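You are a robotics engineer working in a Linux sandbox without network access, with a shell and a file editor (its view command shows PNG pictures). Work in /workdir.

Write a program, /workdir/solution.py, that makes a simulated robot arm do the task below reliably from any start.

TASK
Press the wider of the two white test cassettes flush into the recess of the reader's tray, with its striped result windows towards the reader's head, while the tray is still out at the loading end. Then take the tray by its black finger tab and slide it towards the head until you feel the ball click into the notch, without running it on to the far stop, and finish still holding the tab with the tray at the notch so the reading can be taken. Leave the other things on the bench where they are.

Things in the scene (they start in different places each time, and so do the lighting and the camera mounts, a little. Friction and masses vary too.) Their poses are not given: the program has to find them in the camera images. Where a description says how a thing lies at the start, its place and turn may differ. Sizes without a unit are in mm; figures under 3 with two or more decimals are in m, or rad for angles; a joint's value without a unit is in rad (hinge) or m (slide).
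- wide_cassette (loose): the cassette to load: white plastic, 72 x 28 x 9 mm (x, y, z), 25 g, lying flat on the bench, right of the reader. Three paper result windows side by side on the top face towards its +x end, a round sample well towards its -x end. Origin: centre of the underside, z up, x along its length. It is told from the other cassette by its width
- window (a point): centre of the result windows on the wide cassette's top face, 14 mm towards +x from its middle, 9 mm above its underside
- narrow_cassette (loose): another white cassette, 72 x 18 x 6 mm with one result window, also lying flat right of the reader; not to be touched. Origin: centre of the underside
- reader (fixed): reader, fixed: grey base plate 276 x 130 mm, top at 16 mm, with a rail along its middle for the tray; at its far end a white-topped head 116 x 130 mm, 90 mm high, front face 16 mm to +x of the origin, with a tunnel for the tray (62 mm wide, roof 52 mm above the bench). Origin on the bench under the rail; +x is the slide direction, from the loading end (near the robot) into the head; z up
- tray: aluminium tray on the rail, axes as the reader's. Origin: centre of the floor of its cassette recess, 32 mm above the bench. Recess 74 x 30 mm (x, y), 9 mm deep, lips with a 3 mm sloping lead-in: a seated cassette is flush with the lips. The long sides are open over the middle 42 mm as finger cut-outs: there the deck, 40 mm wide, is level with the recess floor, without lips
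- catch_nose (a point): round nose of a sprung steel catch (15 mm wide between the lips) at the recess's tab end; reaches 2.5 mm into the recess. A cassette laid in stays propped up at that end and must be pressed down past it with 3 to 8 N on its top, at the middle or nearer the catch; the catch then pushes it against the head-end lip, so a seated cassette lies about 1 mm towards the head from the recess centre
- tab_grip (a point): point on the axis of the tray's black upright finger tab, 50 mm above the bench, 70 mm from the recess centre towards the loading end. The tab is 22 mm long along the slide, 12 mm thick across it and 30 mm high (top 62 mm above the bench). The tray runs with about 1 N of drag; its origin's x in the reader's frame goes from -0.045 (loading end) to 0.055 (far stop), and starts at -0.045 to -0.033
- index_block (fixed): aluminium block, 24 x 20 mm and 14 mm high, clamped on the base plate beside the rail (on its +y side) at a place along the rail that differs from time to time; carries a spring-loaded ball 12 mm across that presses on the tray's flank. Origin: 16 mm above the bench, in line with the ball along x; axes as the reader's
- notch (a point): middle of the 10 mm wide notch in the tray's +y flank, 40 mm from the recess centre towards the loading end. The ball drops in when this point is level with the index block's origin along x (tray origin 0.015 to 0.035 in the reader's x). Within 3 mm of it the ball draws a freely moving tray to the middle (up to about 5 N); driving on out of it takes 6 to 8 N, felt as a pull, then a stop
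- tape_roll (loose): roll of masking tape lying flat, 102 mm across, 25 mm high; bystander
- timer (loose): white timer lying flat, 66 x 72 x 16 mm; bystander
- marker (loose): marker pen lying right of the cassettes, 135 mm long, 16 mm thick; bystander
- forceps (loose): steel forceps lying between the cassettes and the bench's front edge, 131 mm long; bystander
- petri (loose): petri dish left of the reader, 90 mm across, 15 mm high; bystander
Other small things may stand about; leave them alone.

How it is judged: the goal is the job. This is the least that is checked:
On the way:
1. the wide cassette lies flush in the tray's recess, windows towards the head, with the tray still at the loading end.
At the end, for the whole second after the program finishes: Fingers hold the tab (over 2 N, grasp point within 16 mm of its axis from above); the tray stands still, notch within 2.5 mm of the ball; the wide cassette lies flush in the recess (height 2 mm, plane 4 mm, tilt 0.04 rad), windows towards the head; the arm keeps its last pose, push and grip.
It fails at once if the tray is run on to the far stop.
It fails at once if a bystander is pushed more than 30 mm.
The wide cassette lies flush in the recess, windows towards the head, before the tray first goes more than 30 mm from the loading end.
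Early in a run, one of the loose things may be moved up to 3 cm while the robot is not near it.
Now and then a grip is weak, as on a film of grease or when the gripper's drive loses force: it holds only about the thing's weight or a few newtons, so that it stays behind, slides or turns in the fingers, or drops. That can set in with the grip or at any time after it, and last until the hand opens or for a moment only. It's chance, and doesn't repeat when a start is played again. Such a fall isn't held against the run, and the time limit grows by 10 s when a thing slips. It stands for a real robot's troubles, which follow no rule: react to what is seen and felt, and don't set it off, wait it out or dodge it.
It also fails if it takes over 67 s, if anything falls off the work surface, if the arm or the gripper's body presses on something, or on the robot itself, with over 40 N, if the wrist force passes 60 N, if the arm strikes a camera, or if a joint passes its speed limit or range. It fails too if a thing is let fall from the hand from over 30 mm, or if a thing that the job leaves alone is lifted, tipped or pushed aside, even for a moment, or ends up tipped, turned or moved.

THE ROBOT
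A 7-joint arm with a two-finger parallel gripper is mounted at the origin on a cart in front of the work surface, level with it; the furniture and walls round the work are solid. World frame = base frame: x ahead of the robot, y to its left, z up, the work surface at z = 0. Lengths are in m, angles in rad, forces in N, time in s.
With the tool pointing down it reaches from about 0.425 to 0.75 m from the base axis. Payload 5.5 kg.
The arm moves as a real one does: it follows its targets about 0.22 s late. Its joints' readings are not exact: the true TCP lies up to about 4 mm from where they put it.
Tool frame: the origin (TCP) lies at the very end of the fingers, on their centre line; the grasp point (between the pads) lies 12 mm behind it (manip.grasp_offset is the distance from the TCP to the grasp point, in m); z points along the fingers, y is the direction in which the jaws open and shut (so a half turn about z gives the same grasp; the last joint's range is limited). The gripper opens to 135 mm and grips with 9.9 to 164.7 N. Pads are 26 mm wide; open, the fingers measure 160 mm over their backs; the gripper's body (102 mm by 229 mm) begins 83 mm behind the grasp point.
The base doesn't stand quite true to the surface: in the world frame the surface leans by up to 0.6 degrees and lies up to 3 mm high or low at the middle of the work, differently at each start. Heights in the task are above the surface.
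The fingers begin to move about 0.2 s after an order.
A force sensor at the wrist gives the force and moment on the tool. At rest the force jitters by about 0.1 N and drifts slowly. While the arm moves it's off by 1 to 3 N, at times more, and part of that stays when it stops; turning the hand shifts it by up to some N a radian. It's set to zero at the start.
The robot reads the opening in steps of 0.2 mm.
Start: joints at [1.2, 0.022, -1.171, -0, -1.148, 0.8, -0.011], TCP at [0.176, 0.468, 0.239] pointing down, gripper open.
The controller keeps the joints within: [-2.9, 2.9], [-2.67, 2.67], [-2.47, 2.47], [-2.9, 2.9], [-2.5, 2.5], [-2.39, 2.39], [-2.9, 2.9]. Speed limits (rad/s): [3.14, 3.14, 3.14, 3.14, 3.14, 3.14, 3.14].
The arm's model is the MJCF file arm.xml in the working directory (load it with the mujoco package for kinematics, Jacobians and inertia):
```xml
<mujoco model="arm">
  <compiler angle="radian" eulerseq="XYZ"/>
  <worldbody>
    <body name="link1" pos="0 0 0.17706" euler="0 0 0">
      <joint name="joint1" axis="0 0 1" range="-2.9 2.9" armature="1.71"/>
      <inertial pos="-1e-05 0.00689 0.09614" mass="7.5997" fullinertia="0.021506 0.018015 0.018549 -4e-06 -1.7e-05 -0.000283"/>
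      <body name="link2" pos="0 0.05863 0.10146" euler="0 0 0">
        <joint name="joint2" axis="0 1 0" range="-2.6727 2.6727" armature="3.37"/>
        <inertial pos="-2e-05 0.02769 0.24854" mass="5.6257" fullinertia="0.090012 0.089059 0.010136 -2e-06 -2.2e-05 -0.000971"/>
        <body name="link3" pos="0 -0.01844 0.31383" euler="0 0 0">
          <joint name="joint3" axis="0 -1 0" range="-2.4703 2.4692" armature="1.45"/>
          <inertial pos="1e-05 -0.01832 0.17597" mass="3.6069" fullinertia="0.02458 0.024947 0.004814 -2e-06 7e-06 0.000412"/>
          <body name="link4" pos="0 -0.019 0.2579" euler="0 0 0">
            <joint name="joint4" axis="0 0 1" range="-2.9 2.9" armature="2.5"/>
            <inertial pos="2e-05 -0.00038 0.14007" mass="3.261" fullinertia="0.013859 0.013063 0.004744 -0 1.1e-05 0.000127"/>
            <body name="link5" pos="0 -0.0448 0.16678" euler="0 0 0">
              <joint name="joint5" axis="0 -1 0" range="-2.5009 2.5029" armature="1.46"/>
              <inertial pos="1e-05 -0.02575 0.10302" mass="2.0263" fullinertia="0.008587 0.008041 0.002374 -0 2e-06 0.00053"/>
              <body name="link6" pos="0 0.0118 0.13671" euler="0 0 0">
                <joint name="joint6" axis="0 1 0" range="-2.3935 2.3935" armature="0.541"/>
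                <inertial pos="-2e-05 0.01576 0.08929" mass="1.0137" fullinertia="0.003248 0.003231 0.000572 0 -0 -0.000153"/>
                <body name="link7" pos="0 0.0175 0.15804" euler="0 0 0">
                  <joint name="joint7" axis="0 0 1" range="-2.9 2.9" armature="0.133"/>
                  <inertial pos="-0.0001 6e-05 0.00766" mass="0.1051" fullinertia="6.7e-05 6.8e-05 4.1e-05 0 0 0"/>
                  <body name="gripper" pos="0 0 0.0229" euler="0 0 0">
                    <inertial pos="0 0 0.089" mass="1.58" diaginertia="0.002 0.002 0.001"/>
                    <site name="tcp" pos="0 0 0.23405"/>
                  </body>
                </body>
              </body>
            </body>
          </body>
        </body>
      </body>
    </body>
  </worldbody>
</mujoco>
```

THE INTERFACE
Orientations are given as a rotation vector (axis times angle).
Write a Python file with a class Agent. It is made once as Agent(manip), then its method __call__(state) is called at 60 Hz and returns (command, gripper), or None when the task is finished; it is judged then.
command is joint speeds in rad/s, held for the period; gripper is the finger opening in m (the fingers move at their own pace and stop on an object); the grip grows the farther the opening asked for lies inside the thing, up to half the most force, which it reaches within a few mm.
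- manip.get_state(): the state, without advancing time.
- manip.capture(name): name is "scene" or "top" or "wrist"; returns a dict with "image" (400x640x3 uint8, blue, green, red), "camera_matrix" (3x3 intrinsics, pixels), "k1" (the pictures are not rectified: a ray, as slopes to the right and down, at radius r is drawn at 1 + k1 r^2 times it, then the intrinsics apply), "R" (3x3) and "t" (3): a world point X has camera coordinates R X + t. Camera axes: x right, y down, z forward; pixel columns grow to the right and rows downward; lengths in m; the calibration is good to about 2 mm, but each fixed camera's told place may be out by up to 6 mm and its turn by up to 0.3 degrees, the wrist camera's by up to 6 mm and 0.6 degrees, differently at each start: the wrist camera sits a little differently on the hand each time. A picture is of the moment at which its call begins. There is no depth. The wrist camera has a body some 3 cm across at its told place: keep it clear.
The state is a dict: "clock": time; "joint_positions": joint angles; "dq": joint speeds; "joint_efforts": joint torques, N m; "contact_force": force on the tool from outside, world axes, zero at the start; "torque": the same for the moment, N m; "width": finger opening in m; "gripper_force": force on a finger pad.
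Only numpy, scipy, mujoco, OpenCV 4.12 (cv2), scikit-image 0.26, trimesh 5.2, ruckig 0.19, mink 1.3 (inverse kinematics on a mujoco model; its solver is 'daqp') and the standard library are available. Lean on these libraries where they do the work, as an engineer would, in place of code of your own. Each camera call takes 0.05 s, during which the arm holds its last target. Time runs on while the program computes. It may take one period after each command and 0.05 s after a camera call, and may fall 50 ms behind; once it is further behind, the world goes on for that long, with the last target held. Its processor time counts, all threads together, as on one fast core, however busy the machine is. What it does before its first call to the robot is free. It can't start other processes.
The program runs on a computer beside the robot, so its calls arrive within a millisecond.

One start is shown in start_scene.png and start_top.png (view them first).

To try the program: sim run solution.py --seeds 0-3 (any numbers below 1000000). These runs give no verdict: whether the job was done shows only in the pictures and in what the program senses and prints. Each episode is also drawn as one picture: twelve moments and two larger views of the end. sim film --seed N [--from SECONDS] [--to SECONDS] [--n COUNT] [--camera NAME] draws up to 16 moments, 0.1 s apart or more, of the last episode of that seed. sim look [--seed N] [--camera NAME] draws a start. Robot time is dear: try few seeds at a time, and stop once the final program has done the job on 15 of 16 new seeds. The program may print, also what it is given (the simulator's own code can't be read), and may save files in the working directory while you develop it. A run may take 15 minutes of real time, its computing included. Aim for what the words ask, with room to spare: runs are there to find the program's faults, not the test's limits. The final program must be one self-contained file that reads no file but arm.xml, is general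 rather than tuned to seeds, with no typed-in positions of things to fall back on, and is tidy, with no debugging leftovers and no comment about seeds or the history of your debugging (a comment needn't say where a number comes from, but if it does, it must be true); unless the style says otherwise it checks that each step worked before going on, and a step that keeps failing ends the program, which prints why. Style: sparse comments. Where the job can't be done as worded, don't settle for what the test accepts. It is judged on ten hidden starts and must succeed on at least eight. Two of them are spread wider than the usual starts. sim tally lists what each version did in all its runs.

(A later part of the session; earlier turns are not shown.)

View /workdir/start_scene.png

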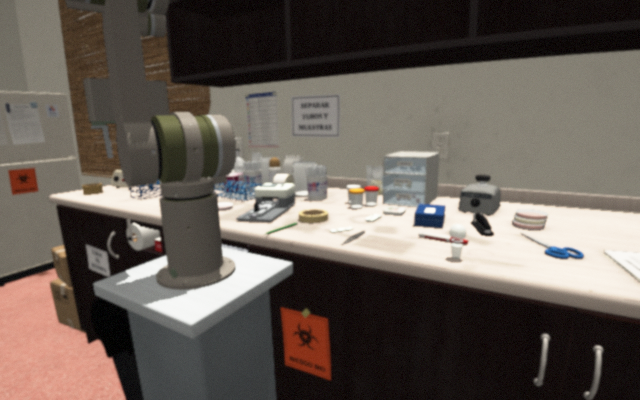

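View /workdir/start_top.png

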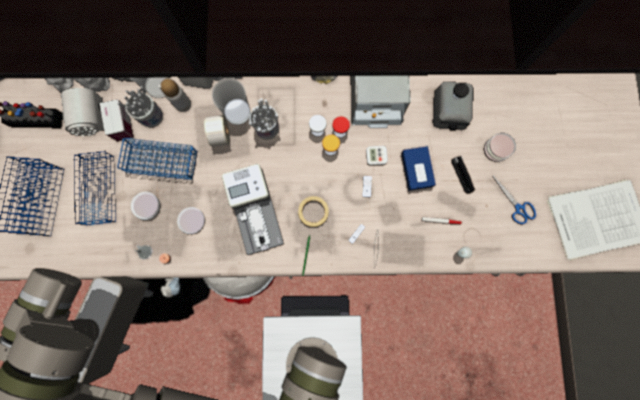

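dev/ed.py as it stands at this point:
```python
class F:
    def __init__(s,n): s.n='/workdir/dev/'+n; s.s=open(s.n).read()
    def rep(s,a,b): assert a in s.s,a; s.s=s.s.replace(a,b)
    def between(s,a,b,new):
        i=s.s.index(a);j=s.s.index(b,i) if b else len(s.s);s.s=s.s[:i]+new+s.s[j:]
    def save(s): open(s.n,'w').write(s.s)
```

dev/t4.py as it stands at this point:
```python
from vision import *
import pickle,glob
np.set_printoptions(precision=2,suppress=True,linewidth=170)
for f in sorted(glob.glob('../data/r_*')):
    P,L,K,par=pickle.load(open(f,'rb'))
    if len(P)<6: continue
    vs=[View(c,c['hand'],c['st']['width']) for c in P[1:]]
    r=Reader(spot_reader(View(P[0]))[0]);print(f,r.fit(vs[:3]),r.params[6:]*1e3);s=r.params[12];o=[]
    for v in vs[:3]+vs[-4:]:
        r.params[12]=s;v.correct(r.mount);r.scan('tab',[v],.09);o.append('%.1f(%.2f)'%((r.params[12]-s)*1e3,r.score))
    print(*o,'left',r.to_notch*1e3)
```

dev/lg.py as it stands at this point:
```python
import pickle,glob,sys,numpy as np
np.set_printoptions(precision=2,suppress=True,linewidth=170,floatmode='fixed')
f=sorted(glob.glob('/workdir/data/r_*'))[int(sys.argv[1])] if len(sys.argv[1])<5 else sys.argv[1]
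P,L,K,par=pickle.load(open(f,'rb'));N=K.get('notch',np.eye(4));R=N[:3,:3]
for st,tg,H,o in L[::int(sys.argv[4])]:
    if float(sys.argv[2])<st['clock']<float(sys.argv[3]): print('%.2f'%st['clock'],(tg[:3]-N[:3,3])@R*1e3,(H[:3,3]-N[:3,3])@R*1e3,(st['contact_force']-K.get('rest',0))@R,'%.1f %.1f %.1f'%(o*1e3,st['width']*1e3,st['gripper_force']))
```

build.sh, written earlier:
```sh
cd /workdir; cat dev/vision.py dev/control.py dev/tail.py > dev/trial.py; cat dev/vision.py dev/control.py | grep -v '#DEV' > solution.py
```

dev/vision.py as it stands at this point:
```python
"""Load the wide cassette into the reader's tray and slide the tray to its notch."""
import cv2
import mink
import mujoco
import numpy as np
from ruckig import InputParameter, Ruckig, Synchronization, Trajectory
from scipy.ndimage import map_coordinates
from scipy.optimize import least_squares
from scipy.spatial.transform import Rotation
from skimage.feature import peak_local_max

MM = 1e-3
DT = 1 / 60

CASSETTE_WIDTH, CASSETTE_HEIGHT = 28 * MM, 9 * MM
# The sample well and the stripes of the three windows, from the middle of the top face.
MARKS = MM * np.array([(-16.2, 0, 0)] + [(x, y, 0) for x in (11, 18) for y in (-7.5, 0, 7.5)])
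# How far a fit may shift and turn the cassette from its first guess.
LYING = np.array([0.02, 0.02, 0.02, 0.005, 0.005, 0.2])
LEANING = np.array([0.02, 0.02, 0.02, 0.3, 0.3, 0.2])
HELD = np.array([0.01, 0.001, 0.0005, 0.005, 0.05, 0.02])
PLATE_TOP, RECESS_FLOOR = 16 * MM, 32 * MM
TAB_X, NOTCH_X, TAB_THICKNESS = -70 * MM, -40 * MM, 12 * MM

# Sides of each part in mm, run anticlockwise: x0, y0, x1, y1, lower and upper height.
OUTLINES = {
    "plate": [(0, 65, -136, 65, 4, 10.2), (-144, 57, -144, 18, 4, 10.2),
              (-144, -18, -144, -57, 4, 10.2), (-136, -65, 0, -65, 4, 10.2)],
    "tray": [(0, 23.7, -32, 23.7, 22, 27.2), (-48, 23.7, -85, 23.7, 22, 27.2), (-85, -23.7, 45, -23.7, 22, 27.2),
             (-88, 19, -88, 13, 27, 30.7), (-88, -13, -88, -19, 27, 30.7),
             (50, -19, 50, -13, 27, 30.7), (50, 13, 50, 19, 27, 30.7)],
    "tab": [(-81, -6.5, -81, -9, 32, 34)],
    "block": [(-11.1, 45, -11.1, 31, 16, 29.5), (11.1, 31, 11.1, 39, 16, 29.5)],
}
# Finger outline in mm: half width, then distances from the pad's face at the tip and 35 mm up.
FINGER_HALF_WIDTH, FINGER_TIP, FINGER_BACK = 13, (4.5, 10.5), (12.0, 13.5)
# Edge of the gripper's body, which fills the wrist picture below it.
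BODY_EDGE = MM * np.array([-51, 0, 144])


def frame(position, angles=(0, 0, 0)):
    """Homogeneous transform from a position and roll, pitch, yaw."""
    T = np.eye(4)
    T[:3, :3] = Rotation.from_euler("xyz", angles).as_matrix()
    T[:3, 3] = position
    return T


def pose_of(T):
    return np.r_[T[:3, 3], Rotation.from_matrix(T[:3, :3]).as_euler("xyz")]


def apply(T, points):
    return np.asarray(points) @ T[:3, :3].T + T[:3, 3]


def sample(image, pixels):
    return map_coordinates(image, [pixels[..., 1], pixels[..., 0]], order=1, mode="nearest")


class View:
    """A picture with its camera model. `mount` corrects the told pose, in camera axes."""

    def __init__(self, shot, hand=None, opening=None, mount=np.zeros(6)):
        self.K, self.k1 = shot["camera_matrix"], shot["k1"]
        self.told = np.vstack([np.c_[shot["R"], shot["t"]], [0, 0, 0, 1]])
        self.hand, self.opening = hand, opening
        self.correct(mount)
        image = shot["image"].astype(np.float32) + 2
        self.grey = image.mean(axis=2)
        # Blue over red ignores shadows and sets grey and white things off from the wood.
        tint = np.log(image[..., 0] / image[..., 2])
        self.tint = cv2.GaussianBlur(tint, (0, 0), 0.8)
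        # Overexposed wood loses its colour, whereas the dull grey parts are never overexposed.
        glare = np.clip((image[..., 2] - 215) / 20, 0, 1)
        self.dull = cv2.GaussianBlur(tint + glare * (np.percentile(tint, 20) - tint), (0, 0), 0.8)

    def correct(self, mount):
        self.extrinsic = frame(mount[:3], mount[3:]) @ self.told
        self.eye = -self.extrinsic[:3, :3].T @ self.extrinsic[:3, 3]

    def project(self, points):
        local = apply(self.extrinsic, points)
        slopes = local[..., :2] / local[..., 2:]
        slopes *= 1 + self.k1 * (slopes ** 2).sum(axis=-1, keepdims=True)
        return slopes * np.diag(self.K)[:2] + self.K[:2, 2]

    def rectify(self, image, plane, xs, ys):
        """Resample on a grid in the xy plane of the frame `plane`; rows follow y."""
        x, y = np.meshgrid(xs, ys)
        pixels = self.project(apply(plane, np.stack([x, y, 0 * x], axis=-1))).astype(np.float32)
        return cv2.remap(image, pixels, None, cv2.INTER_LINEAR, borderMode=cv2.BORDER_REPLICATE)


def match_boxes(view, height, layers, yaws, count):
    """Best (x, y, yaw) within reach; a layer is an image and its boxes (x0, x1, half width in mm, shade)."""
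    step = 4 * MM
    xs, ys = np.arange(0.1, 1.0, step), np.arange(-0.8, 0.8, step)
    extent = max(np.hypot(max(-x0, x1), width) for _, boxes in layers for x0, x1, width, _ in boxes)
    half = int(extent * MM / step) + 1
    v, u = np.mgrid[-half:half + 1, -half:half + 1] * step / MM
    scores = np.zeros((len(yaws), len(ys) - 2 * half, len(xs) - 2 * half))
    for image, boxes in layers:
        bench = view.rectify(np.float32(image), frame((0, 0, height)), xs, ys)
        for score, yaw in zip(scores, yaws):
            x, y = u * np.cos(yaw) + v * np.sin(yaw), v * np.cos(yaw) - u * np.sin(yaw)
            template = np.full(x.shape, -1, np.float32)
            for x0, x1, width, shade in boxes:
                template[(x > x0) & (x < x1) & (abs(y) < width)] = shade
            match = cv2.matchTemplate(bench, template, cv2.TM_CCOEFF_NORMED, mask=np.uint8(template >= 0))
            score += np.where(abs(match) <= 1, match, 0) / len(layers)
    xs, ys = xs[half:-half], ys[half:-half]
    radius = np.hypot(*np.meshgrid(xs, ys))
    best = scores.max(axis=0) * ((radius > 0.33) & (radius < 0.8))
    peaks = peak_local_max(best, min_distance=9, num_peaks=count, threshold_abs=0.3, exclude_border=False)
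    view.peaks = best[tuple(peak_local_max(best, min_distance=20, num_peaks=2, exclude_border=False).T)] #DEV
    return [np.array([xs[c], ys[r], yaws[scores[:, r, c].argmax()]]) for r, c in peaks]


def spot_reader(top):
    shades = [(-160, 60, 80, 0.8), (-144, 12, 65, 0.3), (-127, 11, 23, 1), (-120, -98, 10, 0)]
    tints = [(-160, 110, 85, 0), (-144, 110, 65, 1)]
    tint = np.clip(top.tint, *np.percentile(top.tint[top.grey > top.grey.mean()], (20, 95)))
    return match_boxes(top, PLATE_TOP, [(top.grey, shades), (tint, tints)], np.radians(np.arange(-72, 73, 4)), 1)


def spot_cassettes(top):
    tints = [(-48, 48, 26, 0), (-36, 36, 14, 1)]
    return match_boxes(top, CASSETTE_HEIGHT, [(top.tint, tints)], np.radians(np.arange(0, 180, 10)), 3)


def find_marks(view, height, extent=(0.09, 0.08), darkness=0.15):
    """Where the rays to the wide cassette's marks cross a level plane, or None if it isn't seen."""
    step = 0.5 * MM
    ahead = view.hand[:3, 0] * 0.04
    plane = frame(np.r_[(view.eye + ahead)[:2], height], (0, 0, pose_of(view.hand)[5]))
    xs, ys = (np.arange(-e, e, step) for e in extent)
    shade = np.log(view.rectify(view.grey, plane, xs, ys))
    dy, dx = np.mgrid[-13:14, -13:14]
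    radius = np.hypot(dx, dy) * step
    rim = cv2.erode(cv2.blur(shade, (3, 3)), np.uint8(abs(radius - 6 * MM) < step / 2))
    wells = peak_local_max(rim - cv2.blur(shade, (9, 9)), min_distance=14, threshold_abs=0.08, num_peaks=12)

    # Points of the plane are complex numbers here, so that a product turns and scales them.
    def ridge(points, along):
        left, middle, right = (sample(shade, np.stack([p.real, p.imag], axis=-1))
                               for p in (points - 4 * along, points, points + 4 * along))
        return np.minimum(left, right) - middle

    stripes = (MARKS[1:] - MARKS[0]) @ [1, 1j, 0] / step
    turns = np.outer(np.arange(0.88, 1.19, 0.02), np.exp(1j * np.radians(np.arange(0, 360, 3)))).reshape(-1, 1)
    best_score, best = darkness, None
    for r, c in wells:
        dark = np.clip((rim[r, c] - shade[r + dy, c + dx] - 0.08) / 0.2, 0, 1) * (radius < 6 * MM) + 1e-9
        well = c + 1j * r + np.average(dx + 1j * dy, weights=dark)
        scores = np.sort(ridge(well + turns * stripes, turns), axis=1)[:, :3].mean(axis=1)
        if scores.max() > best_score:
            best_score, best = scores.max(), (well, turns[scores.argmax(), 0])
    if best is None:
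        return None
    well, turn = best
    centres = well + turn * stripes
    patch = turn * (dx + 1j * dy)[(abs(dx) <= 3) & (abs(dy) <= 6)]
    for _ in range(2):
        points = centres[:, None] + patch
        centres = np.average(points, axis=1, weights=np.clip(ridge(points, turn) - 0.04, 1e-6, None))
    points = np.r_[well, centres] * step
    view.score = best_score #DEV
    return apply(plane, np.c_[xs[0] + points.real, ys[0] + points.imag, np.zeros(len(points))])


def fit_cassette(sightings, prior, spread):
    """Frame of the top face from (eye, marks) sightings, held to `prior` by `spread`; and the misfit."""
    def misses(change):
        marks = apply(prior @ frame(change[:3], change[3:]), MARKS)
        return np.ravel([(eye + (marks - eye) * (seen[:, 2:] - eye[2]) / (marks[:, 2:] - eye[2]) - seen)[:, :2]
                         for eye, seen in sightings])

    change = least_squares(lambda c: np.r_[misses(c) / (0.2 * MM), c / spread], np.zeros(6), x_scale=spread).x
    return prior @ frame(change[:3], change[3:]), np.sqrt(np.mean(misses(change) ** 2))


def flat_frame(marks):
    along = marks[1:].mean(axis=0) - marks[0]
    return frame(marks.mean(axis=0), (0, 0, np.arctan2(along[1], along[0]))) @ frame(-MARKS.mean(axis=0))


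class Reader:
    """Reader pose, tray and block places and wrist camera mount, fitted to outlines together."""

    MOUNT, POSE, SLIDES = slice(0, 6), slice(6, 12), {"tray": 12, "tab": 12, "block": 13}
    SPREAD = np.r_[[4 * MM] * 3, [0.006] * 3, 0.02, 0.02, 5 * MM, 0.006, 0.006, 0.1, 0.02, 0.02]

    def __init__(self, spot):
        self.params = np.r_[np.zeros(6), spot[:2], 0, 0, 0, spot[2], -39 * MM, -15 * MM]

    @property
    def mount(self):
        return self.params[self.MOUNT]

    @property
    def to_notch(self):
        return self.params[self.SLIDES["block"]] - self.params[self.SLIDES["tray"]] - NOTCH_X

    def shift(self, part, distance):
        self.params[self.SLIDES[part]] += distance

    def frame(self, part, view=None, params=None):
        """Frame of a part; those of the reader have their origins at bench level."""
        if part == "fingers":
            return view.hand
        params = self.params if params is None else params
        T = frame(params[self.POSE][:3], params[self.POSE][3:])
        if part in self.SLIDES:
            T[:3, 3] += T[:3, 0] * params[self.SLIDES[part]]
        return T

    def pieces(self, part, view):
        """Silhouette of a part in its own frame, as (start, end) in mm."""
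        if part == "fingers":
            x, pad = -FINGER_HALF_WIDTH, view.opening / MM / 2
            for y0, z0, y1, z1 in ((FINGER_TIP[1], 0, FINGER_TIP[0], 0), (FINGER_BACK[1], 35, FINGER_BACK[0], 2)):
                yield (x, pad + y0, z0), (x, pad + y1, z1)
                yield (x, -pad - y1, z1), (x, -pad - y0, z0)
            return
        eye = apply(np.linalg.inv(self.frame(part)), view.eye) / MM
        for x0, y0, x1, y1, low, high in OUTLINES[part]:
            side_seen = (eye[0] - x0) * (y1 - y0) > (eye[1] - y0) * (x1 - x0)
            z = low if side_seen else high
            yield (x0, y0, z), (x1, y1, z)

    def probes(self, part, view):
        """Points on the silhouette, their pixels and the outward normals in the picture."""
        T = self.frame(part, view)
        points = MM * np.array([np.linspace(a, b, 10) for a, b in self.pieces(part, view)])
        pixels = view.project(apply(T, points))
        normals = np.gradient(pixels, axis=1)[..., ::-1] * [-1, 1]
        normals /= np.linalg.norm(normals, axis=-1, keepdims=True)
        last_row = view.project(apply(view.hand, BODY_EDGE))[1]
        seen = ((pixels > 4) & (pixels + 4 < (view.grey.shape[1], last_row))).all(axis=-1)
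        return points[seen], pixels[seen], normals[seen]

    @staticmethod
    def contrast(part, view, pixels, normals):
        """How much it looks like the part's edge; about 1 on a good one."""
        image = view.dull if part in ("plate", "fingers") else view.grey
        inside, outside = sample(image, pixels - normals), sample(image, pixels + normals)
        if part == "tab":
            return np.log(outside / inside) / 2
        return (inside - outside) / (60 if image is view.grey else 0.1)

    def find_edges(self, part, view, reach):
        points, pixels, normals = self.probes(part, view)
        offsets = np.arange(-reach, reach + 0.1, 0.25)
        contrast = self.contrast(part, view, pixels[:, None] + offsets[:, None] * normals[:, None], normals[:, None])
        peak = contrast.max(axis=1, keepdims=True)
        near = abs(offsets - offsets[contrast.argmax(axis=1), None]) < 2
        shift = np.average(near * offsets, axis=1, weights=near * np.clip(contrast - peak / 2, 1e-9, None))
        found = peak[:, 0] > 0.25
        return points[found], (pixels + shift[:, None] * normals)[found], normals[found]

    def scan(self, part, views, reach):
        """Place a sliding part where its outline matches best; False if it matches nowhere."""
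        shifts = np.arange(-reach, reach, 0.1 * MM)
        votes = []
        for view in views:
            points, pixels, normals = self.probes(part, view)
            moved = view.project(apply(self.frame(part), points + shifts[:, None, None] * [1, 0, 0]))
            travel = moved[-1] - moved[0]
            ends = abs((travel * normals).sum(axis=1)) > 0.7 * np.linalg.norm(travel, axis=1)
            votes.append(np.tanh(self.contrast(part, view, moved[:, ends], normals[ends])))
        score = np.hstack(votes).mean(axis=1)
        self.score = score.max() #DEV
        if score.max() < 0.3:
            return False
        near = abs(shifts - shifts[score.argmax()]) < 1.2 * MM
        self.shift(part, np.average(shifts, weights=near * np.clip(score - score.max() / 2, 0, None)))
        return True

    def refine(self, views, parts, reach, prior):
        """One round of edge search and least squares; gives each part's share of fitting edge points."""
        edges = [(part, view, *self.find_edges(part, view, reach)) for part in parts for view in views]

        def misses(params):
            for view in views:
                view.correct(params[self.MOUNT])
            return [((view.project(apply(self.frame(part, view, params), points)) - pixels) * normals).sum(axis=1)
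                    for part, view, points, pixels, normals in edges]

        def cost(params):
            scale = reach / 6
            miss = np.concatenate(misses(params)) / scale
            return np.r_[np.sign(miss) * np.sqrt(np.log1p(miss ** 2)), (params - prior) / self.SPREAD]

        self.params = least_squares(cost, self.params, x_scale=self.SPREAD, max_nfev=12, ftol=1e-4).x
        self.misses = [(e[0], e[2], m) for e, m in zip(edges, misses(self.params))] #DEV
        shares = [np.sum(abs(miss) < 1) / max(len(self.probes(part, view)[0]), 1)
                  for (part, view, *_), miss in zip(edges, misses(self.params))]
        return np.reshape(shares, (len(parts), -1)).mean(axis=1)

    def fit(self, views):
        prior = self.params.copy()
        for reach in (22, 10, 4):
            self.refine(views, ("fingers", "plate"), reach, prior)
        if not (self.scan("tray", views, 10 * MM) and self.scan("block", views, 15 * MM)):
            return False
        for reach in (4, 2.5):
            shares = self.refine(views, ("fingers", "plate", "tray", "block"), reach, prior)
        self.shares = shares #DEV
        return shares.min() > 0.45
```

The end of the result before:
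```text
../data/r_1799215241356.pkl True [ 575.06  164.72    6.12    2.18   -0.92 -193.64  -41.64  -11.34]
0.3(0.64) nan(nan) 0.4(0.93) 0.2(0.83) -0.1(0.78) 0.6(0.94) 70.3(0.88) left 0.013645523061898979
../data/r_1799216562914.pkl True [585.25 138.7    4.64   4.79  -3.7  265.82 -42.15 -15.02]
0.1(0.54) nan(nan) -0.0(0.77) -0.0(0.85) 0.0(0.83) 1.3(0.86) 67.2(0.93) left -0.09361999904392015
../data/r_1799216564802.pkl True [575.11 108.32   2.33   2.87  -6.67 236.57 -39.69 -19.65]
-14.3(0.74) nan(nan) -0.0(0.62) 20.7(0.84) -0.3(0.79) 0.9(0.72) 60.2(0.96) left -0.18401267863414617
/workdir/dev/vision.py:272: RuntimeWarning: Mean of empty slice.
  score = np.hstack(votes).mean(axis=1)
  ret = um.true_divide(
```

```bash
cd /workdir/dev; python - <<'E'
from ed import F
f=F('vision.py')
f.rep('[(-81, -6.5, -81, -9, 32, 34)]','[(-81, -6.5, -81, -9, 32, 34), (-80, -10, -60, -10, 32, 34)]')
f.between('        votes = []','        self.shift(part, np.av','''        votes, ends = [], []
        for view in views:
            points, _, normals = self.probes(part, view)
            moved = view.project(apply(self.frame(part), points + shifts[:, None, None] * [1, 0, 0]))
            travel = moved[-1] - moved[0]
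            ends.append(abs((travel * normals).sum(axis=1)) > 0.7 * np.linalg.norm(travel, axis=1))
            votes.append(np.tanh(self.contrast(part, view, moved, normals)))
        votes, ends = np.hstack(votes), np.hstack(ends)
        score, sides = (votes[:, which].sum(axis=1) / max(which.sum(), 1) for which in (ends, ~ends))
        best = np.argmax(score + sides / 2)
        self.score = (round(float(score[best]), 2), round(float(sides[best]), 2)) #DEV
        if score[best] < 0.3:
            return False
        near = abs(shifts - shifts[best]) < 1.2 * MM
''')
f.rep("score - score.max() / 2","score - score[best] / 2")
f.save()
E
python t4.py && sh build.sh && cd .. && sim run dev/trial.py --seeds 6,8,15,20
```

```text
../data/r_1799215241356.pkl True [ 575.06  164.72    6.12    2.18   -0.92 -193.64  -41.64  -11.34]
Traceback (most recent call last):
  File "/workdir/dev/t4.py", line 10, in <module>
    r.params[12]=s;v.correct(r.mount);r.scan('tab',[v],.09);o.append('%.1f(%.2f)'%((r.params[12]-s)*1e3,r.score))
                                                                     ~~~~~~~~~~~~^~~~~~~~~~~~~~~~~~~~~~~~~~~~~~~
TypeError: must be real number, not tuple
```

```bash
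cd /workdir/dev; sed -i 's/%.1f(%.2f)/%.1f%s/' t4.py; python t4.py && sh build.sh && cd .. && sim run dev/trial.py --seeds 6,8,15,20
```

```text
../data/r_1799215241356.pkl True [ 575.06  164.72    6.12    2.18   -0.92 -193.64  -41.64  -11.34]
0.3(0.64, 0.84) 0.0(0.0, 0.84) 0.4(0.93, 0.85) 0.2(0.83, 0.91) -0.1(0.78, 0.81) 0.6(0.94, 0.91) 70.3(0.88, 0.08) left 0.013645537657071272
../data/r_1799216562914.pkl True [585.25 138.7    4.64   4.79  -3.7  265.82 -42.15 -15.02]
0.1(0.54, 0.82) 0.0(0.0, 0.81) -0.0(0.77, 0.86) -0.0(0.85, 0.82) 0.0(0.83, 0.79) 1.3(0.86, 0.8) 67.2(0.93, 0.09) left -0.09362001972127582
../data/r_1799216564802.pkl True [575.11 108.32   2.33   2.87  -6.67 236.57 -39.69 -19.65]
0.2(0.43, 0.77) 0.0(0.0, 0.76) -0.0(0.62, 0.74) -0.2(0.8, 0.74) -0.3(0.79, 0.72) 0.9(0.72, 0.73) 60.2(0.96, 0.09) left -0.18401262800014917
seed 6: ran (54.87 s, 1.0 s of it while the program computed)
  peaks (forces smoothed over 0.04 s; joint_speed as a share of its limit): {'wrist_N': 32.56, 'joint_speed': 0.64}
  printed:
    5.6 reader [  2.3   2.9  -3.6  -4.1  -1.7  -2.7 519.3 169.2   5.2  -2.3   2.5   5.1 -39.8  -7.6] [1.   1.   0.99 0.85]
    7.4 seen 0.426 [ 0.5534 -0.0701  0.0129 -0.0001 -0.0002 -3.1371]
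    8.5 hover 0.57
    9.6 hover 0.512
    9.6 fit [ 0.5533 -0.0701  0.0138 -0.0001 -0.0008 -3.1389] 0.124
    9.6 vs seat [  71.8 -239.5  -32.9   -2.5    1.8 3139.2]
    13.7 grip [ 0.0235 -0.0019 -6.9517] 26.969 82.35
    18.6 hover 0.612
    21.9 grip [-0.1776 -0.0412 -6.8749] 27.15 61.65
    At 22.3 s the cassette slipped from the fingers; trying again.
    26.1 seen 0.336 [ 0.5497 -0.0693  0.0124 -0.     -0.     -2.5341]
    28.3 hover 0.745
    28.3 fit [ 0.5498 -0.0694  0.0125  0.0002 -0.0005 -2.5325] 0.116
    28.3 vs seat [   68.3  -238.8   -34.1    -0.3     2.9 -2537.6]
    31.6 grip [-0.2179 -0.0993 -6.713 ] 27.15 82.352
    35.1 held 0.616 [ 0.3  0.   7.   0.3 -7.6  1.7]
    38.1 inserted [ 0.0978  0.1862 -0.5687]
    40.1 tray -39.762 left 72.169 (0.77, 0.89)
    40.1 vs seat [ 0.5  0.5  0.   2.4 -2.5 -3. ]
    43.0 proud True -0.183
    44.5 tray -38.437 left 70.844 (0.96, 0.88)
    47.9 tab [-0.1378 -2.9244  1.2359] 37.15
    51.8 click -0.005 3.242
    53.5 felt -0.131 [-6.8724 -4.4365  5.1078]
    53.5 tray 32.307 left 0.1 (0.97, 0.13)
    Done: the cassette is seated and the tray is held at the notch.
    data/r_1799217218037.pkl
seed 8: ran (57.3 s, 1.07 s of it while the program computed)
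  peaks (forces smoothed over 0.04 s; joint_speed as a share of its limit): {'wrist_N': 14.44, 'joint_speed': 0.63}
  printed:
    5.6 reader [ -2.3   3.5  -0.7  -2.8   4.9   7.3 529.7 258.6   1.6  -5.5   0.5 -32.4 -42.6 -11.8] [0.95 1.   1.   0.95]
    8.1 seen 0.268 [ 0.4378 -0.225   0.0107  0.     -0.      2.7463]
    9.2 hover 0.567
    9.2 fit [ 0.4378 -0.2251  0.0119 -0.0001 -0.0008  2.7443] 0.108
    9.2 vs seat [ -34.4 -486.4  -33.5   -5.4   -2.3 2776.7]
    11.8 touched
    13.0 grip [ 0.3283 -0.0529 -3.7284] 26.426 68.998
    18.0 hover 0.564
    20.6 touched
    21.3 grip [-0.6376  0.538  -3.6335] 26.607 68.785
    24.9 held 0.639 [ -0.3  -0.6   6.9   0.4  45.5 -48.7]
    26.6 inserted [ 0.6914 -0.0247  9.9032]
    28.5 tray -40.636 left 68.85 (0.81, 0.87)
    28.5 vs seat [  3.4  -0.1   0.    5.5  -0.3 -28.5]
    30.9 proud True 2.653
    At 31.4 s the cassette doesn't lie flush; trying again.
    34.3 seen 0.148 [ 0.4913  0.2599  0.0449  0.0001 -0.0001 -0.0451]
    35.5 hover 0.381
    35.5 fit [ 0.4911  0.2598  0.0476  0.0004 -0.0006 -0.0367] 0.222
    35.5 vs seat [ 1.2 -0.3  5.   5.9 -1.1 -4.3]
    36.7 tray -39.478 left 67.692 (0.66, 0.88)
    36.7 vs seat [ 2.2  0.2  0.   5.5 -0.5 -0.5]
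    39.1 proud True 2.667
    At 39.6 s the cassette doesn't lie flush; trying again.
    42.5 seen 0.182 [ 0.4926  0.2599  0.0446  0.0003 -0.     -0.0351]
    43.7 hover 0.464
    43.7 fit [ 0.4924  0.2597  0.0481  0.0004  0.0035 -0.0317] 0.268
    43.7 vs seat [ 1.3 -0.4  5.4  5.9  3.   0.7]
    44.9 tray -38.078 left 66.292 (0.65, 0.83)
    44.9 vs seat [ 2.1  0.1  0.   5.5 -0.5  4.6]
    47.3 proud True 2.648
    At 47.8 s the cassette doesn't lie flush; trying again.
    50.7 seen 0.273 [ 0.4939  0.2596  0.0452  0.0002 -0.0002 -0.0274]
    51.9 hover 0.499
    51.9 fit [ 0.4938  0.2595  0.0478  0.0005  0.001  -0.0269] 0.148
    51.9 vs seat [ 1.3 -0.5  5.2  6.   0.5  5.5]
    53.1 tray -36.958 left 65.172 (0.77, 0.83)
    53.1 vs seat [ 2.3 -0.1  0.   5.5 -0.5  6.7]
    55.5 proud True 2.611
    Giving up: the cassette doesn't lie flush.
    data/r_1799217223556.pkl
seed 15: ran (36.02 s, 0.98 s of it while the program computed)
  peaks (forces smoothed over 0.04 s; joint_speed as a share of its limit): {'wrist_N': 39.09, 'joint_speed': 0.55}
  printed:
    5.5 reader [  -5.3    0.9   -3.4  -10.3   -0.6    0.1  475.5  225.     1.3    4.2   -4.1 -177.9  -42.4  -16. ] [0.99 1.   0.99 0.85]
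    8.0 seen 0.588 [ 0.4295 -0.2592  0.0054 -0.      0.     -0.9407]
    9.2 hover 0.648
    9.2 fit [ 0.4295 -0.2592  0.0062  0.0001  0.0006 -0.943 ] 0.098
    9.2 vs seat [  82.  -484.7  -34.3   -5.7    0.7 -765.1]
    13.0 grip [ 0.026   0.0024 -6.8787] 27.15 82.339
    16.4 held 0.577 [  0.2  -0.    7.1   0.3 -12.9   0.2]
    19.4 inserted [ 0.1462  0.0416 -0.099 ]
    21.4 tray -42.164 left 66.206 (0.61, 0.63)
    21.4 vs seat [ 0.7  0.2 -0.  -4.2  4.1 -1.3]
    24.1 proud True 0.325
    25.7 tray -41.152 left 65.195 (0.75, 0.65)
    29.1 tab [-0.2276 -0.1759  0.0737] 37.462
    32.9 click 0.106 3.505
    34.7 felt -0.064 [-7.4024 -6.3754 -0.0303]
    34.7 tray 24.169 left -0.126 (0.88, 0.07)
    Done: the cassette is seated and the tray is held at the notch.
    data/r_1799217197209.pkl
seed 20: ran (35.67 s, 1.03 s of it while the program computed)
  peaks (forces smoothed over 0.04 s; joint_speed as a share of its limit): {'wrist_N': 34.94, 'joint_speed': 0.55}
  printed:
    5.7 reader [   0.8    1.5   -2.2   -7.3   -2.4   -2.1  531.4  190.3    2.2   -4.4   -9.8 -142.8  -36.3  -19.1] [1.   1.   0.95 0.67]
    7.9 seen 0.507 [ 0.458  -0.2319  0.0122 -0.     -0.      0.1685]
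    9.2 hover 0.704
    9.2 fit [ 0.4581 -0.2321  0.0129 -0.0002  0.0001  0.1681] 0.142
    9.2 vs seat [  23.2 -428.6  -32.1    7.     8.1  311. ]
    13.1 grip [-0.3352 -0.49   -6.8514] 27.15 82.349
    16.3 held 0.677 [ 0.3 -0.   7.  -0.4 -1.5 -0.5]
    19.2 inserted [-0.0228  0.085  -0.2298]
    21.2 tray -36.113 left 56.977 (0.7, 0.79)
    21.2 vs seat [ 0.3  0.4 -0.   4.4  9.8 -1.8]
    24.1 proud True -0.355
    25.6 tray -35.263 left 56.128 (0.82, 0.78)
    29.0 tab [-0.4836 -8.0525  1.429 ] 37.03
    32.5 click 0.021 2.577
    34.3 felt -0.134 [-6.2698 -4.917  -0.3719]
    34.3 tray 20.848 left 0.016 (0.85, 0.08)
    Done: the cassette is seated and the tray is held at the notch.
    data/r_1799217193036.pkl
seed 6 drawn, picture: /workdir/pics/film_18_6.png
seed 8 drawn, picture: /workdir/pics/film_18_8.png
seed 15 drawn, picture: /workdir/pics/film_18_15.png
seed 20 drawn, picture: /workdir/pics/film_18_20.png
4 run
```

```bash
cd /workdir; python dev/lg.py data/r_1799217223556.pkl 10.3 13 5; echo;python dev/lg.py data/r_1799217223556.pkl 25.3 27 5;echo; python dev/lg.py data/r_1799217223556.pkl 29.3 31.2 5; echo; python dev/lg.py data/r_1799217197209.pkl 29 35 6; echo; python dev/lg.py data/r_1799217218037.pkl 21.6 22.5 3
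```

```text
10.32 [ 437.78 -225.07   14.87] [ 439.49 -224.87   20.44] [ 0.25  2.43 -0.73] 135.2 135.2 0.0
10.40 [ 437.78 -225.07   14.87] [ 439.06 -225.05   18.16] [-0.24  2.67 -0.26] 135.2 135.2 0.0
10.48 [ 437.78 -225.07   14.87] [ 438.80 -225.22   16.95] [-0.40  2.06 -0.48] 135.2 135.2 0.0
10.57 [ 437.78 -225.07   14.87] [ 438.62 -225.31   16.28] [-0.44  2.28  0.07] 135.2 135.2 0.0
10.65 [ 437.78 -225.07   14.87] [ 438.50 -225.36   15.91] [-0.23  2.24  0.31] 135.2 135.2 0.0
10.73 [ 437.71 -225.04   14.34] [ 438.42 -225.37   15.70] [-0.25  2.21  0.24] 135.2 135.2 0.0
10.82 [ 437.63 -225.00   13.68] [ 438.36 -225.36   15.50] [-0.31  2.21  0.09] 135.2 135.2 0.0
10.90 [ 437.56 -224.96   13.01] [ 438.30 -225.34   15.11] [-0.12  2.13 -0.12] 135.2 135.2 0.0
10.98 [ 437.50 -224.93   12.34] [ 438.22 -225.30   14.58] [-0.34  2.28  0.06] 135.2 135.2 0.0
11.07 [ 437.45 -224.91   11.68] [ 438.15 -225.26   13.98] [-0.20  2.07 -0.29] 135.2 135.2 0.0
11.15 [ 437.41 -224.88   11.01] [ 438.08 -225.22   13.34] [-0.24  2.60  0.02] 135.2 135.2 0.0
11.23 [ 437.38 -224.87   10.34] [ 438.02 -225.19   12.68] [-0.42  2.42  0.11] 135.2 135.2 0.0
11.32 [ 437.35 -224.85    9.68] [ 437.97 -225.16   12.02] [-0.06  2.16  0.12] 135.2 135.2 0.0
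11.40 [ 437.33 -224.84    9.01] [ 437.93 -225.14   11.36] [-0.06  2.34 -0.19] 135.2 135.2 0.0
11.48 [ 437.31 -224.83    8.35] [ 437.90 -225.13   10.70] [-0.18  2.05 -0.30] 135.2 135.2 0.0
11.57 [ 437.29 -224.83    7.68] [ 437.87 -225.11   10.03] [-0.10  2.15  0.22] 135.2 135.2 0.0
11.65 [ 437.28 -224.82    7.01] [ 437.85 -225.10    9.36] [ 0.04  2.18 -0.38] 135.2 135.2 0.0
11.73 [ 437.27 -224.82    6.35] [ 437.84 -225.09    8.70] [0.03 2.26 0.18] 135.2 135.2 0.0
11.82 [ 437.27 -224.82    6.33] [ 437.97 -225.19    8.29] [-2.21  2.77  8.54] 135.2 135.2 4.2
11.90 [ 437.27 -224.82    8.99] [ 438.33 -225.38    8.20] [-3.54  3.59 13.03] 135.2 135.2 6.4
11.98 [ 437.27 -224.82   10.34] [ 438.42 -225.43    8.21] [-2.89  3.40 12.09] 135.2 135.2 6.0
12.07 [ 437.27 -224.82   10.34] [ 438.43 -225.43    8.21] [-2.95  3.36 12.08] 25.0 135.2 6.0
12.15 [ 437.27 -224.82   10.34] [ 438.43 -225.43    8.21] [-2.87  3.13 12.06] 25.0 135.2 6.0
12.23 [ 437.27 -224.82   10.34] [ 438.44 -225.48    8.21] [-2.88  0.13 10.37] 25.0 134.5 5.3
12.32 [ 437.27 -224.82   10.34] [ 438.49 -225.48    8.22] [-0.82  0.86  9.72] 25.0 122.7 4.8
12.40 [ 437.27 -224.82   10.34] [ 438.33 -225.40    8.19] [-0.35  0.58 10.91] 25.0 106.8 5.5
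12.48 [ 437.27 -224.82   10.34] [ 438.13 -225.29    8.16] [-0.63  0.57 12.74] 25.0 90.1 6.3
12.57 [ 437.27 -224.82   10.34] [ 438.11 -225.28    8.16] [-0.78  0.78 12.49] 25.0 73.3 6.2
12.65 [ 437.27 -224.82   10.34] [ 438.09 -225.26    8.15] [-0.76  0.65 12.35] 25.0 56.5 6.1
12.73 [ 437.27 -224.82   10.34] [ 438.07 -225.25    8.15] [-0.52  0.81 12.21] 25.0 39.6 6.0
12.82 [ 437.27 -224.82   10.34] [ 438.06 -225.24    8.14] [-0.75  0.77 12.17] 25.0 27.9 9.9
12.90 [ 437.27 -224.82   10.34] [ 438.06 -225.24    8.14] [-0.57  0.98 12.12] 25.0 26.6 67.1
12.98 [ 437.27 -224.82   10.34] [ 438.06 -225.24    8.15] [-0.94  0.95 12.14] 25.0 26.4 68.9

25.33 [488.26 260.20  48.74] [490.17 261.26  55.47] [ 0.21  1.87 -0.29] 25.0 26.6 65.2
25.42 [488.26 260.20  48.74] [490.12 261.24  53.32] [-0.45  1.46 -0.59] 25.0 26.6 65.2
25.50 [488.26 260.20  48.74] [489.57 260.95  51.66] [-0.07  2.35 -0.84] 25.0 26.6 65.2
25.58 [488.26 260.20  48.74] [489.21 260.76  50.67] [-0.57  1.69 -0.45] 25.0 26.6 65.2
25.67 [488.26 260.20  48.74] [489.00 260.65  50.10] [-0.44  1.73 -0.19] 25.0 26.6 65.2
25.75 [488.26 260.20  48.74] [488.88 260.59  49.78] [-0.65  1.53 -0.26] 25.0 26.6 65.2
25.83 [488.22 260.17  48.34] [488.80 260.55  49.59] [-0.63  1.56 -0.26] 25.0 26.6 65.2
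25.92 [488.16 260.11  47.67] [488.75 260.53  49.43] [-0.39  1.64 -0.12] 25.0 26.6 65.2
26.00 [488.10 260.06  47.02] [488.70 260.49  49.06] [-0.52  1.73 -0.11] 25.0 26.6 65.2
26.08 [488.05 260.02  46.37] [488.62 260.45  48.53] [-0.42  1.81 -0.07] 25.0 26.6 65.2
26.17 [488.01 259.98  45.72] [488.54 260.41  47.90] [-0.75  1.82 -0.09] 25.0 26.6 65.2
26.25 [487.98 259.95  45.08] [488.45 260.37  47.26] [-1.42  1.51  0.27] 25.0 26.6 65.2
26.33 [487.97 259.93  44.58] [488.37 260.32  46.68] [-2.10  0.79  4.06] 25.0 26.6 65.2
26.42 [487.97 259.93  44.31] [488.38 260.29  46.18] [-1.60 -1.55  7.30] 25.0 26.6 65.2
26.50 [487.97 259.93  44.11] [488.40 260.28  45.80] [-1.85 -3.48 10.31] 25.0 26.6 65.3
26.58 [487.97 259.93  43.91] [488.87 260.14  45.66] [-1.68 -1.77 10.60] 25.0 26.6 65.4
26.67 [487.97 259.93  44.77] [489.19 260.14  45.59] [-1.58 -2.31 13.11] 25.0 26.6 65.5
26.75 [487.97 259.93  45.64] [489.33 260.14  45.58] [-1.29 -2.44 13.08] 25.0 26.6 65.6
26.83 [487.97 259.93  45.64] [489.34 260.14  45.58] [-0.48 -2.44 13.00] 38.0 26.6 65.5
26.92 [487.97 259.93  45.64] [489.35 260.14  45.58] [-1.02 -2.38 13.27] 38.0 26.6 65.5

29.38 [475.93 260.62  52.64] [476.93 260.65  53.40] [-0.79  1.56  0.07] 0.0 0.5 0.0
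29.47 [475.93 260.62  52.64] [476.60 260.84  53.32] [-0.50  1.76 -0.28] 0.0 0.5 0.0
29.55 [475.93 260.62  52.64] [476.44 260.95  53.28] [-0.66  1.58 -0.18] 0.0 0.5 0.0
29.63 [475.92 260.61  52.51] [476.37 261.01  53.26] [-0.52  1.73 -0.09] 0.0 0.5 0.0
29.72 [475.87 260.55  51.85] [476.33 261.03  53.23] [-0.48  1.63 -0.11] 0.0 0.5 0.0
29.80 [475.82 260.49  51.19] [476.31 261.02  53.05] [-0.25  1.26  0.05] 0.0 0.5 0.0
29.88 [475.77 260.43  50.53] [476.27 261.01  52.65] [-0.69  1.38  0.27] 0.0 0.5 0.0
29.97 [475.73 260.38  49.88] [476.22 260.98  52.11] [-0.55  1.59  0.00] 0.0 0.5 0.0
30.05 [475.70 260.32  49.23] [476.15 260.95  51.51] [-0.58  1.50  0.16] 0.0 0.5 0.0
30.13 [475.68 260.28  48.58] [476.10 260.92  50.88] [-0.13  1.63 -0.03] 0.0 0.5 0.0
30.22 [475.66 260.23  47.93] [476.05 260.89  50.24] [-0.56  1.52  0.08] 0.0 0.5 0.0
30.30 [475.65 260.19  47.27] [476.01 260.87  49.60] [-1.02  1.47  0.26] 0.0 0.5 0.0
30.38 [475.64 260.15  46.63] [475.98 260.86  48.96] [-0.55  1.79  0.24] 0.0 0.5 0.0
30.47 [475.63 260.11  45.98] [475.96 260.85  48.34] [-0.58  1.73  0.29] 0.0 0.5 0.0
30.55 [475.63 260.07  45.32] [475.95 260.84  47.72] [-0.28  1.67  0.14] 0.0 0.5 0.0
30.63 [475.63 260.04  44.66] [475.94 260.84  47.12] [-0.37  1.62 -0.11] 0.0 0.5 0.0
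30.72 [475.63 260.00  43.99] [475.94 260.84  46.51] [-0.28  1.58 -0.01] 0.0 0.5 0.0
30.80 [475.62 259.96  43.33] [475.94 260.84  45.91] [-0.52  1.58 -0.21] 0.0 0.5 0.0
30.88 [475.62 259.95  42.85] [476.06 260.91  45.47] [-1.97  1.06  5.89] 0.0 0.5 3.2
30.97 [475.62 259.95  42.80] [476.40 261.06  45.26] [-1.94 -0.62 11.74] 0.0 0.5 6.0
31.05 [475.62 259.95  45.90] [476.77 261.26  45.14] [-1.59 -0.50 13.71] 0.0 0.5 7.1
31.13 [475.62 259.95  55.73] [476.89 261.33  45.15] [-1.33  0.08 13.15] 0.0 0.5 6.7

29.03 [-65.85   0.05  -0.31] [-65.20  -0.00  -0.00] [-0.21 -0.02 -0.19] 11.0 11.9 37.5
29.13 [-65.65   0.05  -0.31] [-65.20   0.00  -0.00] [-0.41 -0.18 -0.21] 11.0 11.9 37.5
29.23 [-65.35   0.05  -0.31] [-65.19   0.00   0.00] [-0.24 -0.12 -0.23] 11.0 11.9 37.5
29.33 [-64.93   0.05  -0.32] [-65.19   0.00   0.00] [-0.20 -0.15 -0.12] 11.0 11.9 37.5
29.43 [-64.31   0.04  -0.24] [-65.17   0.02  -0.16] [-2.27 -1.97 10.65] 11.0 11.9 37.4
29.53 [-63.50  -0.04   0.11] [-65.05   0.07  -0.33] [-0.42 -4.58 21.91] 11.0 11.9 37.4
29.63 [-62.48  -0.15   0.68] [-65.01   0.09  -0.53] [-1.78 -6.26 35.20] 11.0 11.9 37.4
29.73 [-61.26  -0.33   1.27] [-64.82   0.18  -0.56] [ -0.20 -11.67  36.86] 11.0 11.9 37.3
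29.83 [-59.85  -0.60   1.87] [-64.25   0.21  -0.51] [ -1.30 -13.49  33.97] 11.0 11.9 37.4
29.93 [-58.23  -0.83   2.46] [-63.22   0.15  -0.42] [-1.89 -9.67 27.26] 11.0 11.9 37.4
30.03 [-56.41  -0.97   2.93] [-61.99   0.07  -0.31] [-1.60 -5.45 20.32] 11.0 11.9 37.5
30.13 [-54.39  -1.03   3.25] [-60.61  -0.01  -0.22] [-1.96 -1.23 13.75] 11.0 11.9 37.7
30.23 [-52.18  -1.01   3.46] [-59.09  -0.08  -0.14] [-1.69  2.46  8.23] 11.0 11.9 37.8
30.33 [-49.76  -0.91   3.58] [-57.43  -0.14  -0.09] [-1.67  5.89  4.68] 11.0 11.9 37.9
30.43 [-47.14  -0.81   3.66] [-55.84  -0.11  -0.10] [-1.99  3.49  4.71] 11.0 11.9 37.8
30.53 [-44.33  -0.70   3.60] [-53.50  -0.18   0.08] [-2.02  7.55 -6.66] 11.0 11.9 38.0
30.63 [-41.34  -0.54   3.46] [-51.35  -0.20   0.07] [-2.33  8.52 -6.34] 11.0 11.9 38.0
30.73 [-38.34  -0.34   3.34] [-49.07  -0.23   0.05] [-2.41 10.49 -5.74] 11.0 11.9 38.1
30.83 [-35.34  -0.13   3.23] [-46.59  -0.22   0.03] [-2.33  9.22 -5.07] 11.0 11.9 38.0
30.93 [-32.34   0.02   3.18] [-43.63  -0.17  -0.02] [-2.25  6.57 -1.49] 11.0 11.9 38.0
31.03 [-29.34   0.13   3.16] [-40.66  -0.13  -0.06] [-2.30  5.21 -0.28] 11.0 11.9 38.0
31.13 [-26.34   0.23   3.15] [-37.64  -0.10  -0.05] [-2.16  4.28 -1.50] 11.0 11.9 38.0
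31.23 [-23.34   0.34   2.98] [-34.23  -0.13   0.10] [ -2.19   6.29 -12.43] 11.0 11.9 38.0
31.33 [-20.34   0.46   2.75] [-31.02  -0.12   0.06] [ -2.31   5.28 -10.63] 11.0 11.9 38.0
31.43 [-17.34   0.55   2.56] [-27.93  -0.09   0.03] [-2.67  4.29 -9.42] 11.0 11.9 37.9
31.53 [-14.35   0.62   2.28] [-24.58  -0.08   0.13] [ -2.10   3.72 -16.78] 11.0 11.9 37.9
31.63 [-11.36   0.69   1.86] [-21.11  -0.05   0.22] [ -2.79   3.20 -23.22] 11.0 11.9 37.8
31.73 [-8.79  0.74  1.34] [-17.66  -0.02   0.27] [ -1.94   1.72 -27.83] 11.0 11.9 37.7
31.83 [-6.76  0.76  0.75] [-14.35   0.04   0.29] [ -1.67  -0.02 -29.16] 11.0 11.9 37.5
31.93 [-5.22  0.71  0.17] [-11.37   0.11   0.27] [ -1.91  -4.00 -28.82] 11.0 11.9 37.4
32.03 [-4.13  0.59 -0.38] [-8.86  0.18  0.20] [ -2.40  -6.96 -25.58] 11.0 11.9 37.3
32.13 [-3.39  0.42 -0.83] [-6.82  0.22  0.11] [ -1.60  -9.07 -20.60] 11.0 11.9 37.2
32.23 [-2.93  0.21 -1.19] [-5.18  0.26  0.04] [ -1.15 -11.11 -16.40] 11.0 11.9 37.1
32.33 [-2.63 -0.02 -1.50] [-3.84  0.29 -0.01] [  0.30 -11.75 -14.73] 11.0 11.9 37.1
32.43 [-2.33 -0.26 -1.77] [-2.82  0.31 -0.05] [  0.86 -12.36 -13.47] 11.0 11.9 37.0
32.53 [-2.03 -0.50 -2.02] [-2.00  0.32 -0.07] [  2.30 -11.67 -12.09] 11.0 11.9 37.0
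32.63 [-1.73 -0.73 -2.24] [-1.29  0.32 -0.10] [  2.64 -11.13 -10.84] 11.0 11.9 37.0
32.73 [-1.43 -0.94 -2.45] [-0.68  0.32 -0.12] [  3.46 -10.47  -9.83] 11.0 11.9 37.1
32.83 [-1.13 -1.14 -2.63] [-0.20  0.29 -0.15] [ 1.50 -8.95 -7.34] 11.0 11.9 37.1
32.93 [-0.98 -1.22 -2.68] [-0.07  0.23 -0.20] [-2.56 -6.61 -3.05] 11.0 11.9 37.2
33.03 [-0.98 -1.22 -2.68] [-0.00  0.19 -0.24] [-5.21 -5.46  0.67] 11.0 11.9 37.2
33.13 [-1.08 -1.26 -2.69] [ 0.05  0.19 -0.22] [-6.72 -6.51 -1.30] 11.0 11.9 37.1
33.23 [-1.38 -1.38 -2.70] [ 0.06  0.19 -0.23] [-7.18 -6.33  0.16] 11.0 11.9 37.1
33.33 [-1.68 -1.51 -2.70] [ 0.07  0.19 -0.23] [-7.16 -6.49 -0.16] 11.0 11.9 37.1
33.43 [-1.98 -1.64 -2.70] [ 0.06  0.18 -0.23] [-7.10 -6.40 -0.20] 11.0 11.9 37.1
33.53 [-2.28 -1.76 -2.70] [ 0.06  0.19 -0.23] [-7.17 -6.26 -0.14] 11.0 11.9 37.1
33.63 [-2.58 -1.89 -2.70] [ 0.07  0.18 -0.23] [-7.22 -6.20 -0.00] 11.0 11.9 37.1
33.73 [-2.88 -2.01 -2.70] [ 0.07  0.19 -0.23] [-7.34 -6.29  0.03] 11.0 11.9 37.1
33.83 [-3.18 -2.14 -2.70] [ 0.06  0.19 -0.23] [-7.00 -6.27 -0.06] 11.0 11.9 37.1
33.93 [-3.48 -2.27 -2.70] [ 0.07  0.18 -0.23] [-7.32 -6.37 -0.16] 11.0 11.9 37.1
34.03 [-3.78 -2.39 -2.70] [ 0.07  0.19 -0.23] [-7.22 -6.05  0.00] 11.0 11.9 37.1
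34.13 [-3.98 -2.48 -2.71] [ 0.07  0.19 -0.23] [-7.26 -6.38 -0.20] 11.0 11.9 37.1
34.23 [-3.98 -2.48 -2.71] [ 0.07  0.18 -0.23] [-7.31 -6.37  0.10] 11.0 11.9 37.2
34.33 [-3.98 -2.48 -2.71] [ 0.06  0.18 -0.23] [-7.48 -6.24 -0.09] 11.0 11.9 37.1
34.43 [-3.98 -2.48 -2.71] [ 0.07  0.19 -0.23] [-7.35 -6.32 -0.01] 11.0 11.9 37.1
34.53 [-3.98 -2.48 -2.71] [ 0.06  0.19 -0.23] [-7.39 -6.34 -0.10] 11.0 11.9 37.1
34.63 [-3.98 -2.48 -2.71] [ 0.06  0.18 -0.23] [-7.41 -6.25 -0.05] 11.0 11.9 37.1

21.65 [  69.84 -239.51  -43.54] [  70.47 -239.14  -42.68] [-2.20 -0.43  0.36] 25.0 35.7 0.0
21.70 [  69.84 -239.51  -43.54] [  70.48 -239.14  -42.78] [-2.28 -0.28  0.66] 25.0 29.3 0.0
21.75 [  69.84 -239.51  -43.54] [  70.51 -239.15  -42.80] [-2.43 -0.73  2.02] 25.0 27.2 71.5
21.80 [  69.84 -239.51  -43.54] [  70.54 -239.15  -42.81] [-2.44 -0.47  2.07] 25.0 27.0 82.4
21.85 [  69.84 -239.51  -43.54] [  70.55 -239.15  -42.81] [-2.54 -0.38  2.61] 25.0 27.0 82.3
21.90 [  69.84 -239.51  -43.54] [  70.56 -239.16  -42.81] [-2.71 -0.20  2.99] 25.0 27.0 82.4
21.95 [  69.84 -239.51  -43.29] [  70.58 -239.16  -42.82] [-1.95 -0.24  1.81] 25.0 27.7 19.4
22.00 [  69.83 -239.51  -41.54] [  70.57 -239.16  -42.87] [-2.13 -0.39  0.61] 25.0 27.9 3.5
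22.05 [  69.83 -239.52  -37.04] [  70.55 -239.15  -42.88] [-1.91 -0.45  0.48] 25.0 28.1 1.9
22.10 [  69.82 -239.53  -29.61] [  70.55 -239.15  -42.88] [-2.10 -0.34  0.42] 25.0 28.1 1.8
22.15 [  69.80 -239.55  -20.14] [  70.53 -239.15  -42.88] [-0.89 -0.98  0.77] 25.0 28.1 1.8
22.20 [  69.79 -239.56  -10.13] [  69.13 -238.95  -42.40] [-2.43 -0.25 -0.93] 25.0 28.1 1.8
22.25 [  69.78 -239.58   -1.08] [  67.47 -238.72  -39.61] [-2.30 -0.38 -1.35] 25.0 27.9 1.8
22.30 [  69.77 -239.59    5.59] [  66.53 -238.59  -34.60] [-3.58 -0.03 -1.27] 25.0 26.4 0.0
22.35 [  69.77 -239.59    5.59] [  66.53 -238.61  -27.63] [-3.72 -0.65 -0.10] 25.0 25.5 0.0
22.40 [  69.77 -239.59    5.59] [  66.96 -238.68  -20.19] [-2.13 -0.19  0.03] 25.0 25.2 0.0
22.45 [  69.77 -239.59    5.59] [  67.34 -238.75  -13.68] [-2.64  0.05  0.55] 25.0 25.0 0.0
```

```bash
cd /workdir; python - <<'E'
import pickle,cv2,numpy as np
P=pickle.load(open('data/r_1799217223556.pkl','rb'))[0]
im=[P[i]['image'][:320] for i in (5,6,7)]+[cv2.resize(P[i]['image'][y:y+160,200:520],None,fx=2,fy=2,interpolation=cv2.INTER_CUBIC) for i,y in ((8,150),(9,20),(10,130))]
cv2.imwrite('pics/a.png',np.vstack([np.hstack(im[:3]),np.hstack(im[3:])]))
E
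```

View /workdir/pics/a.png

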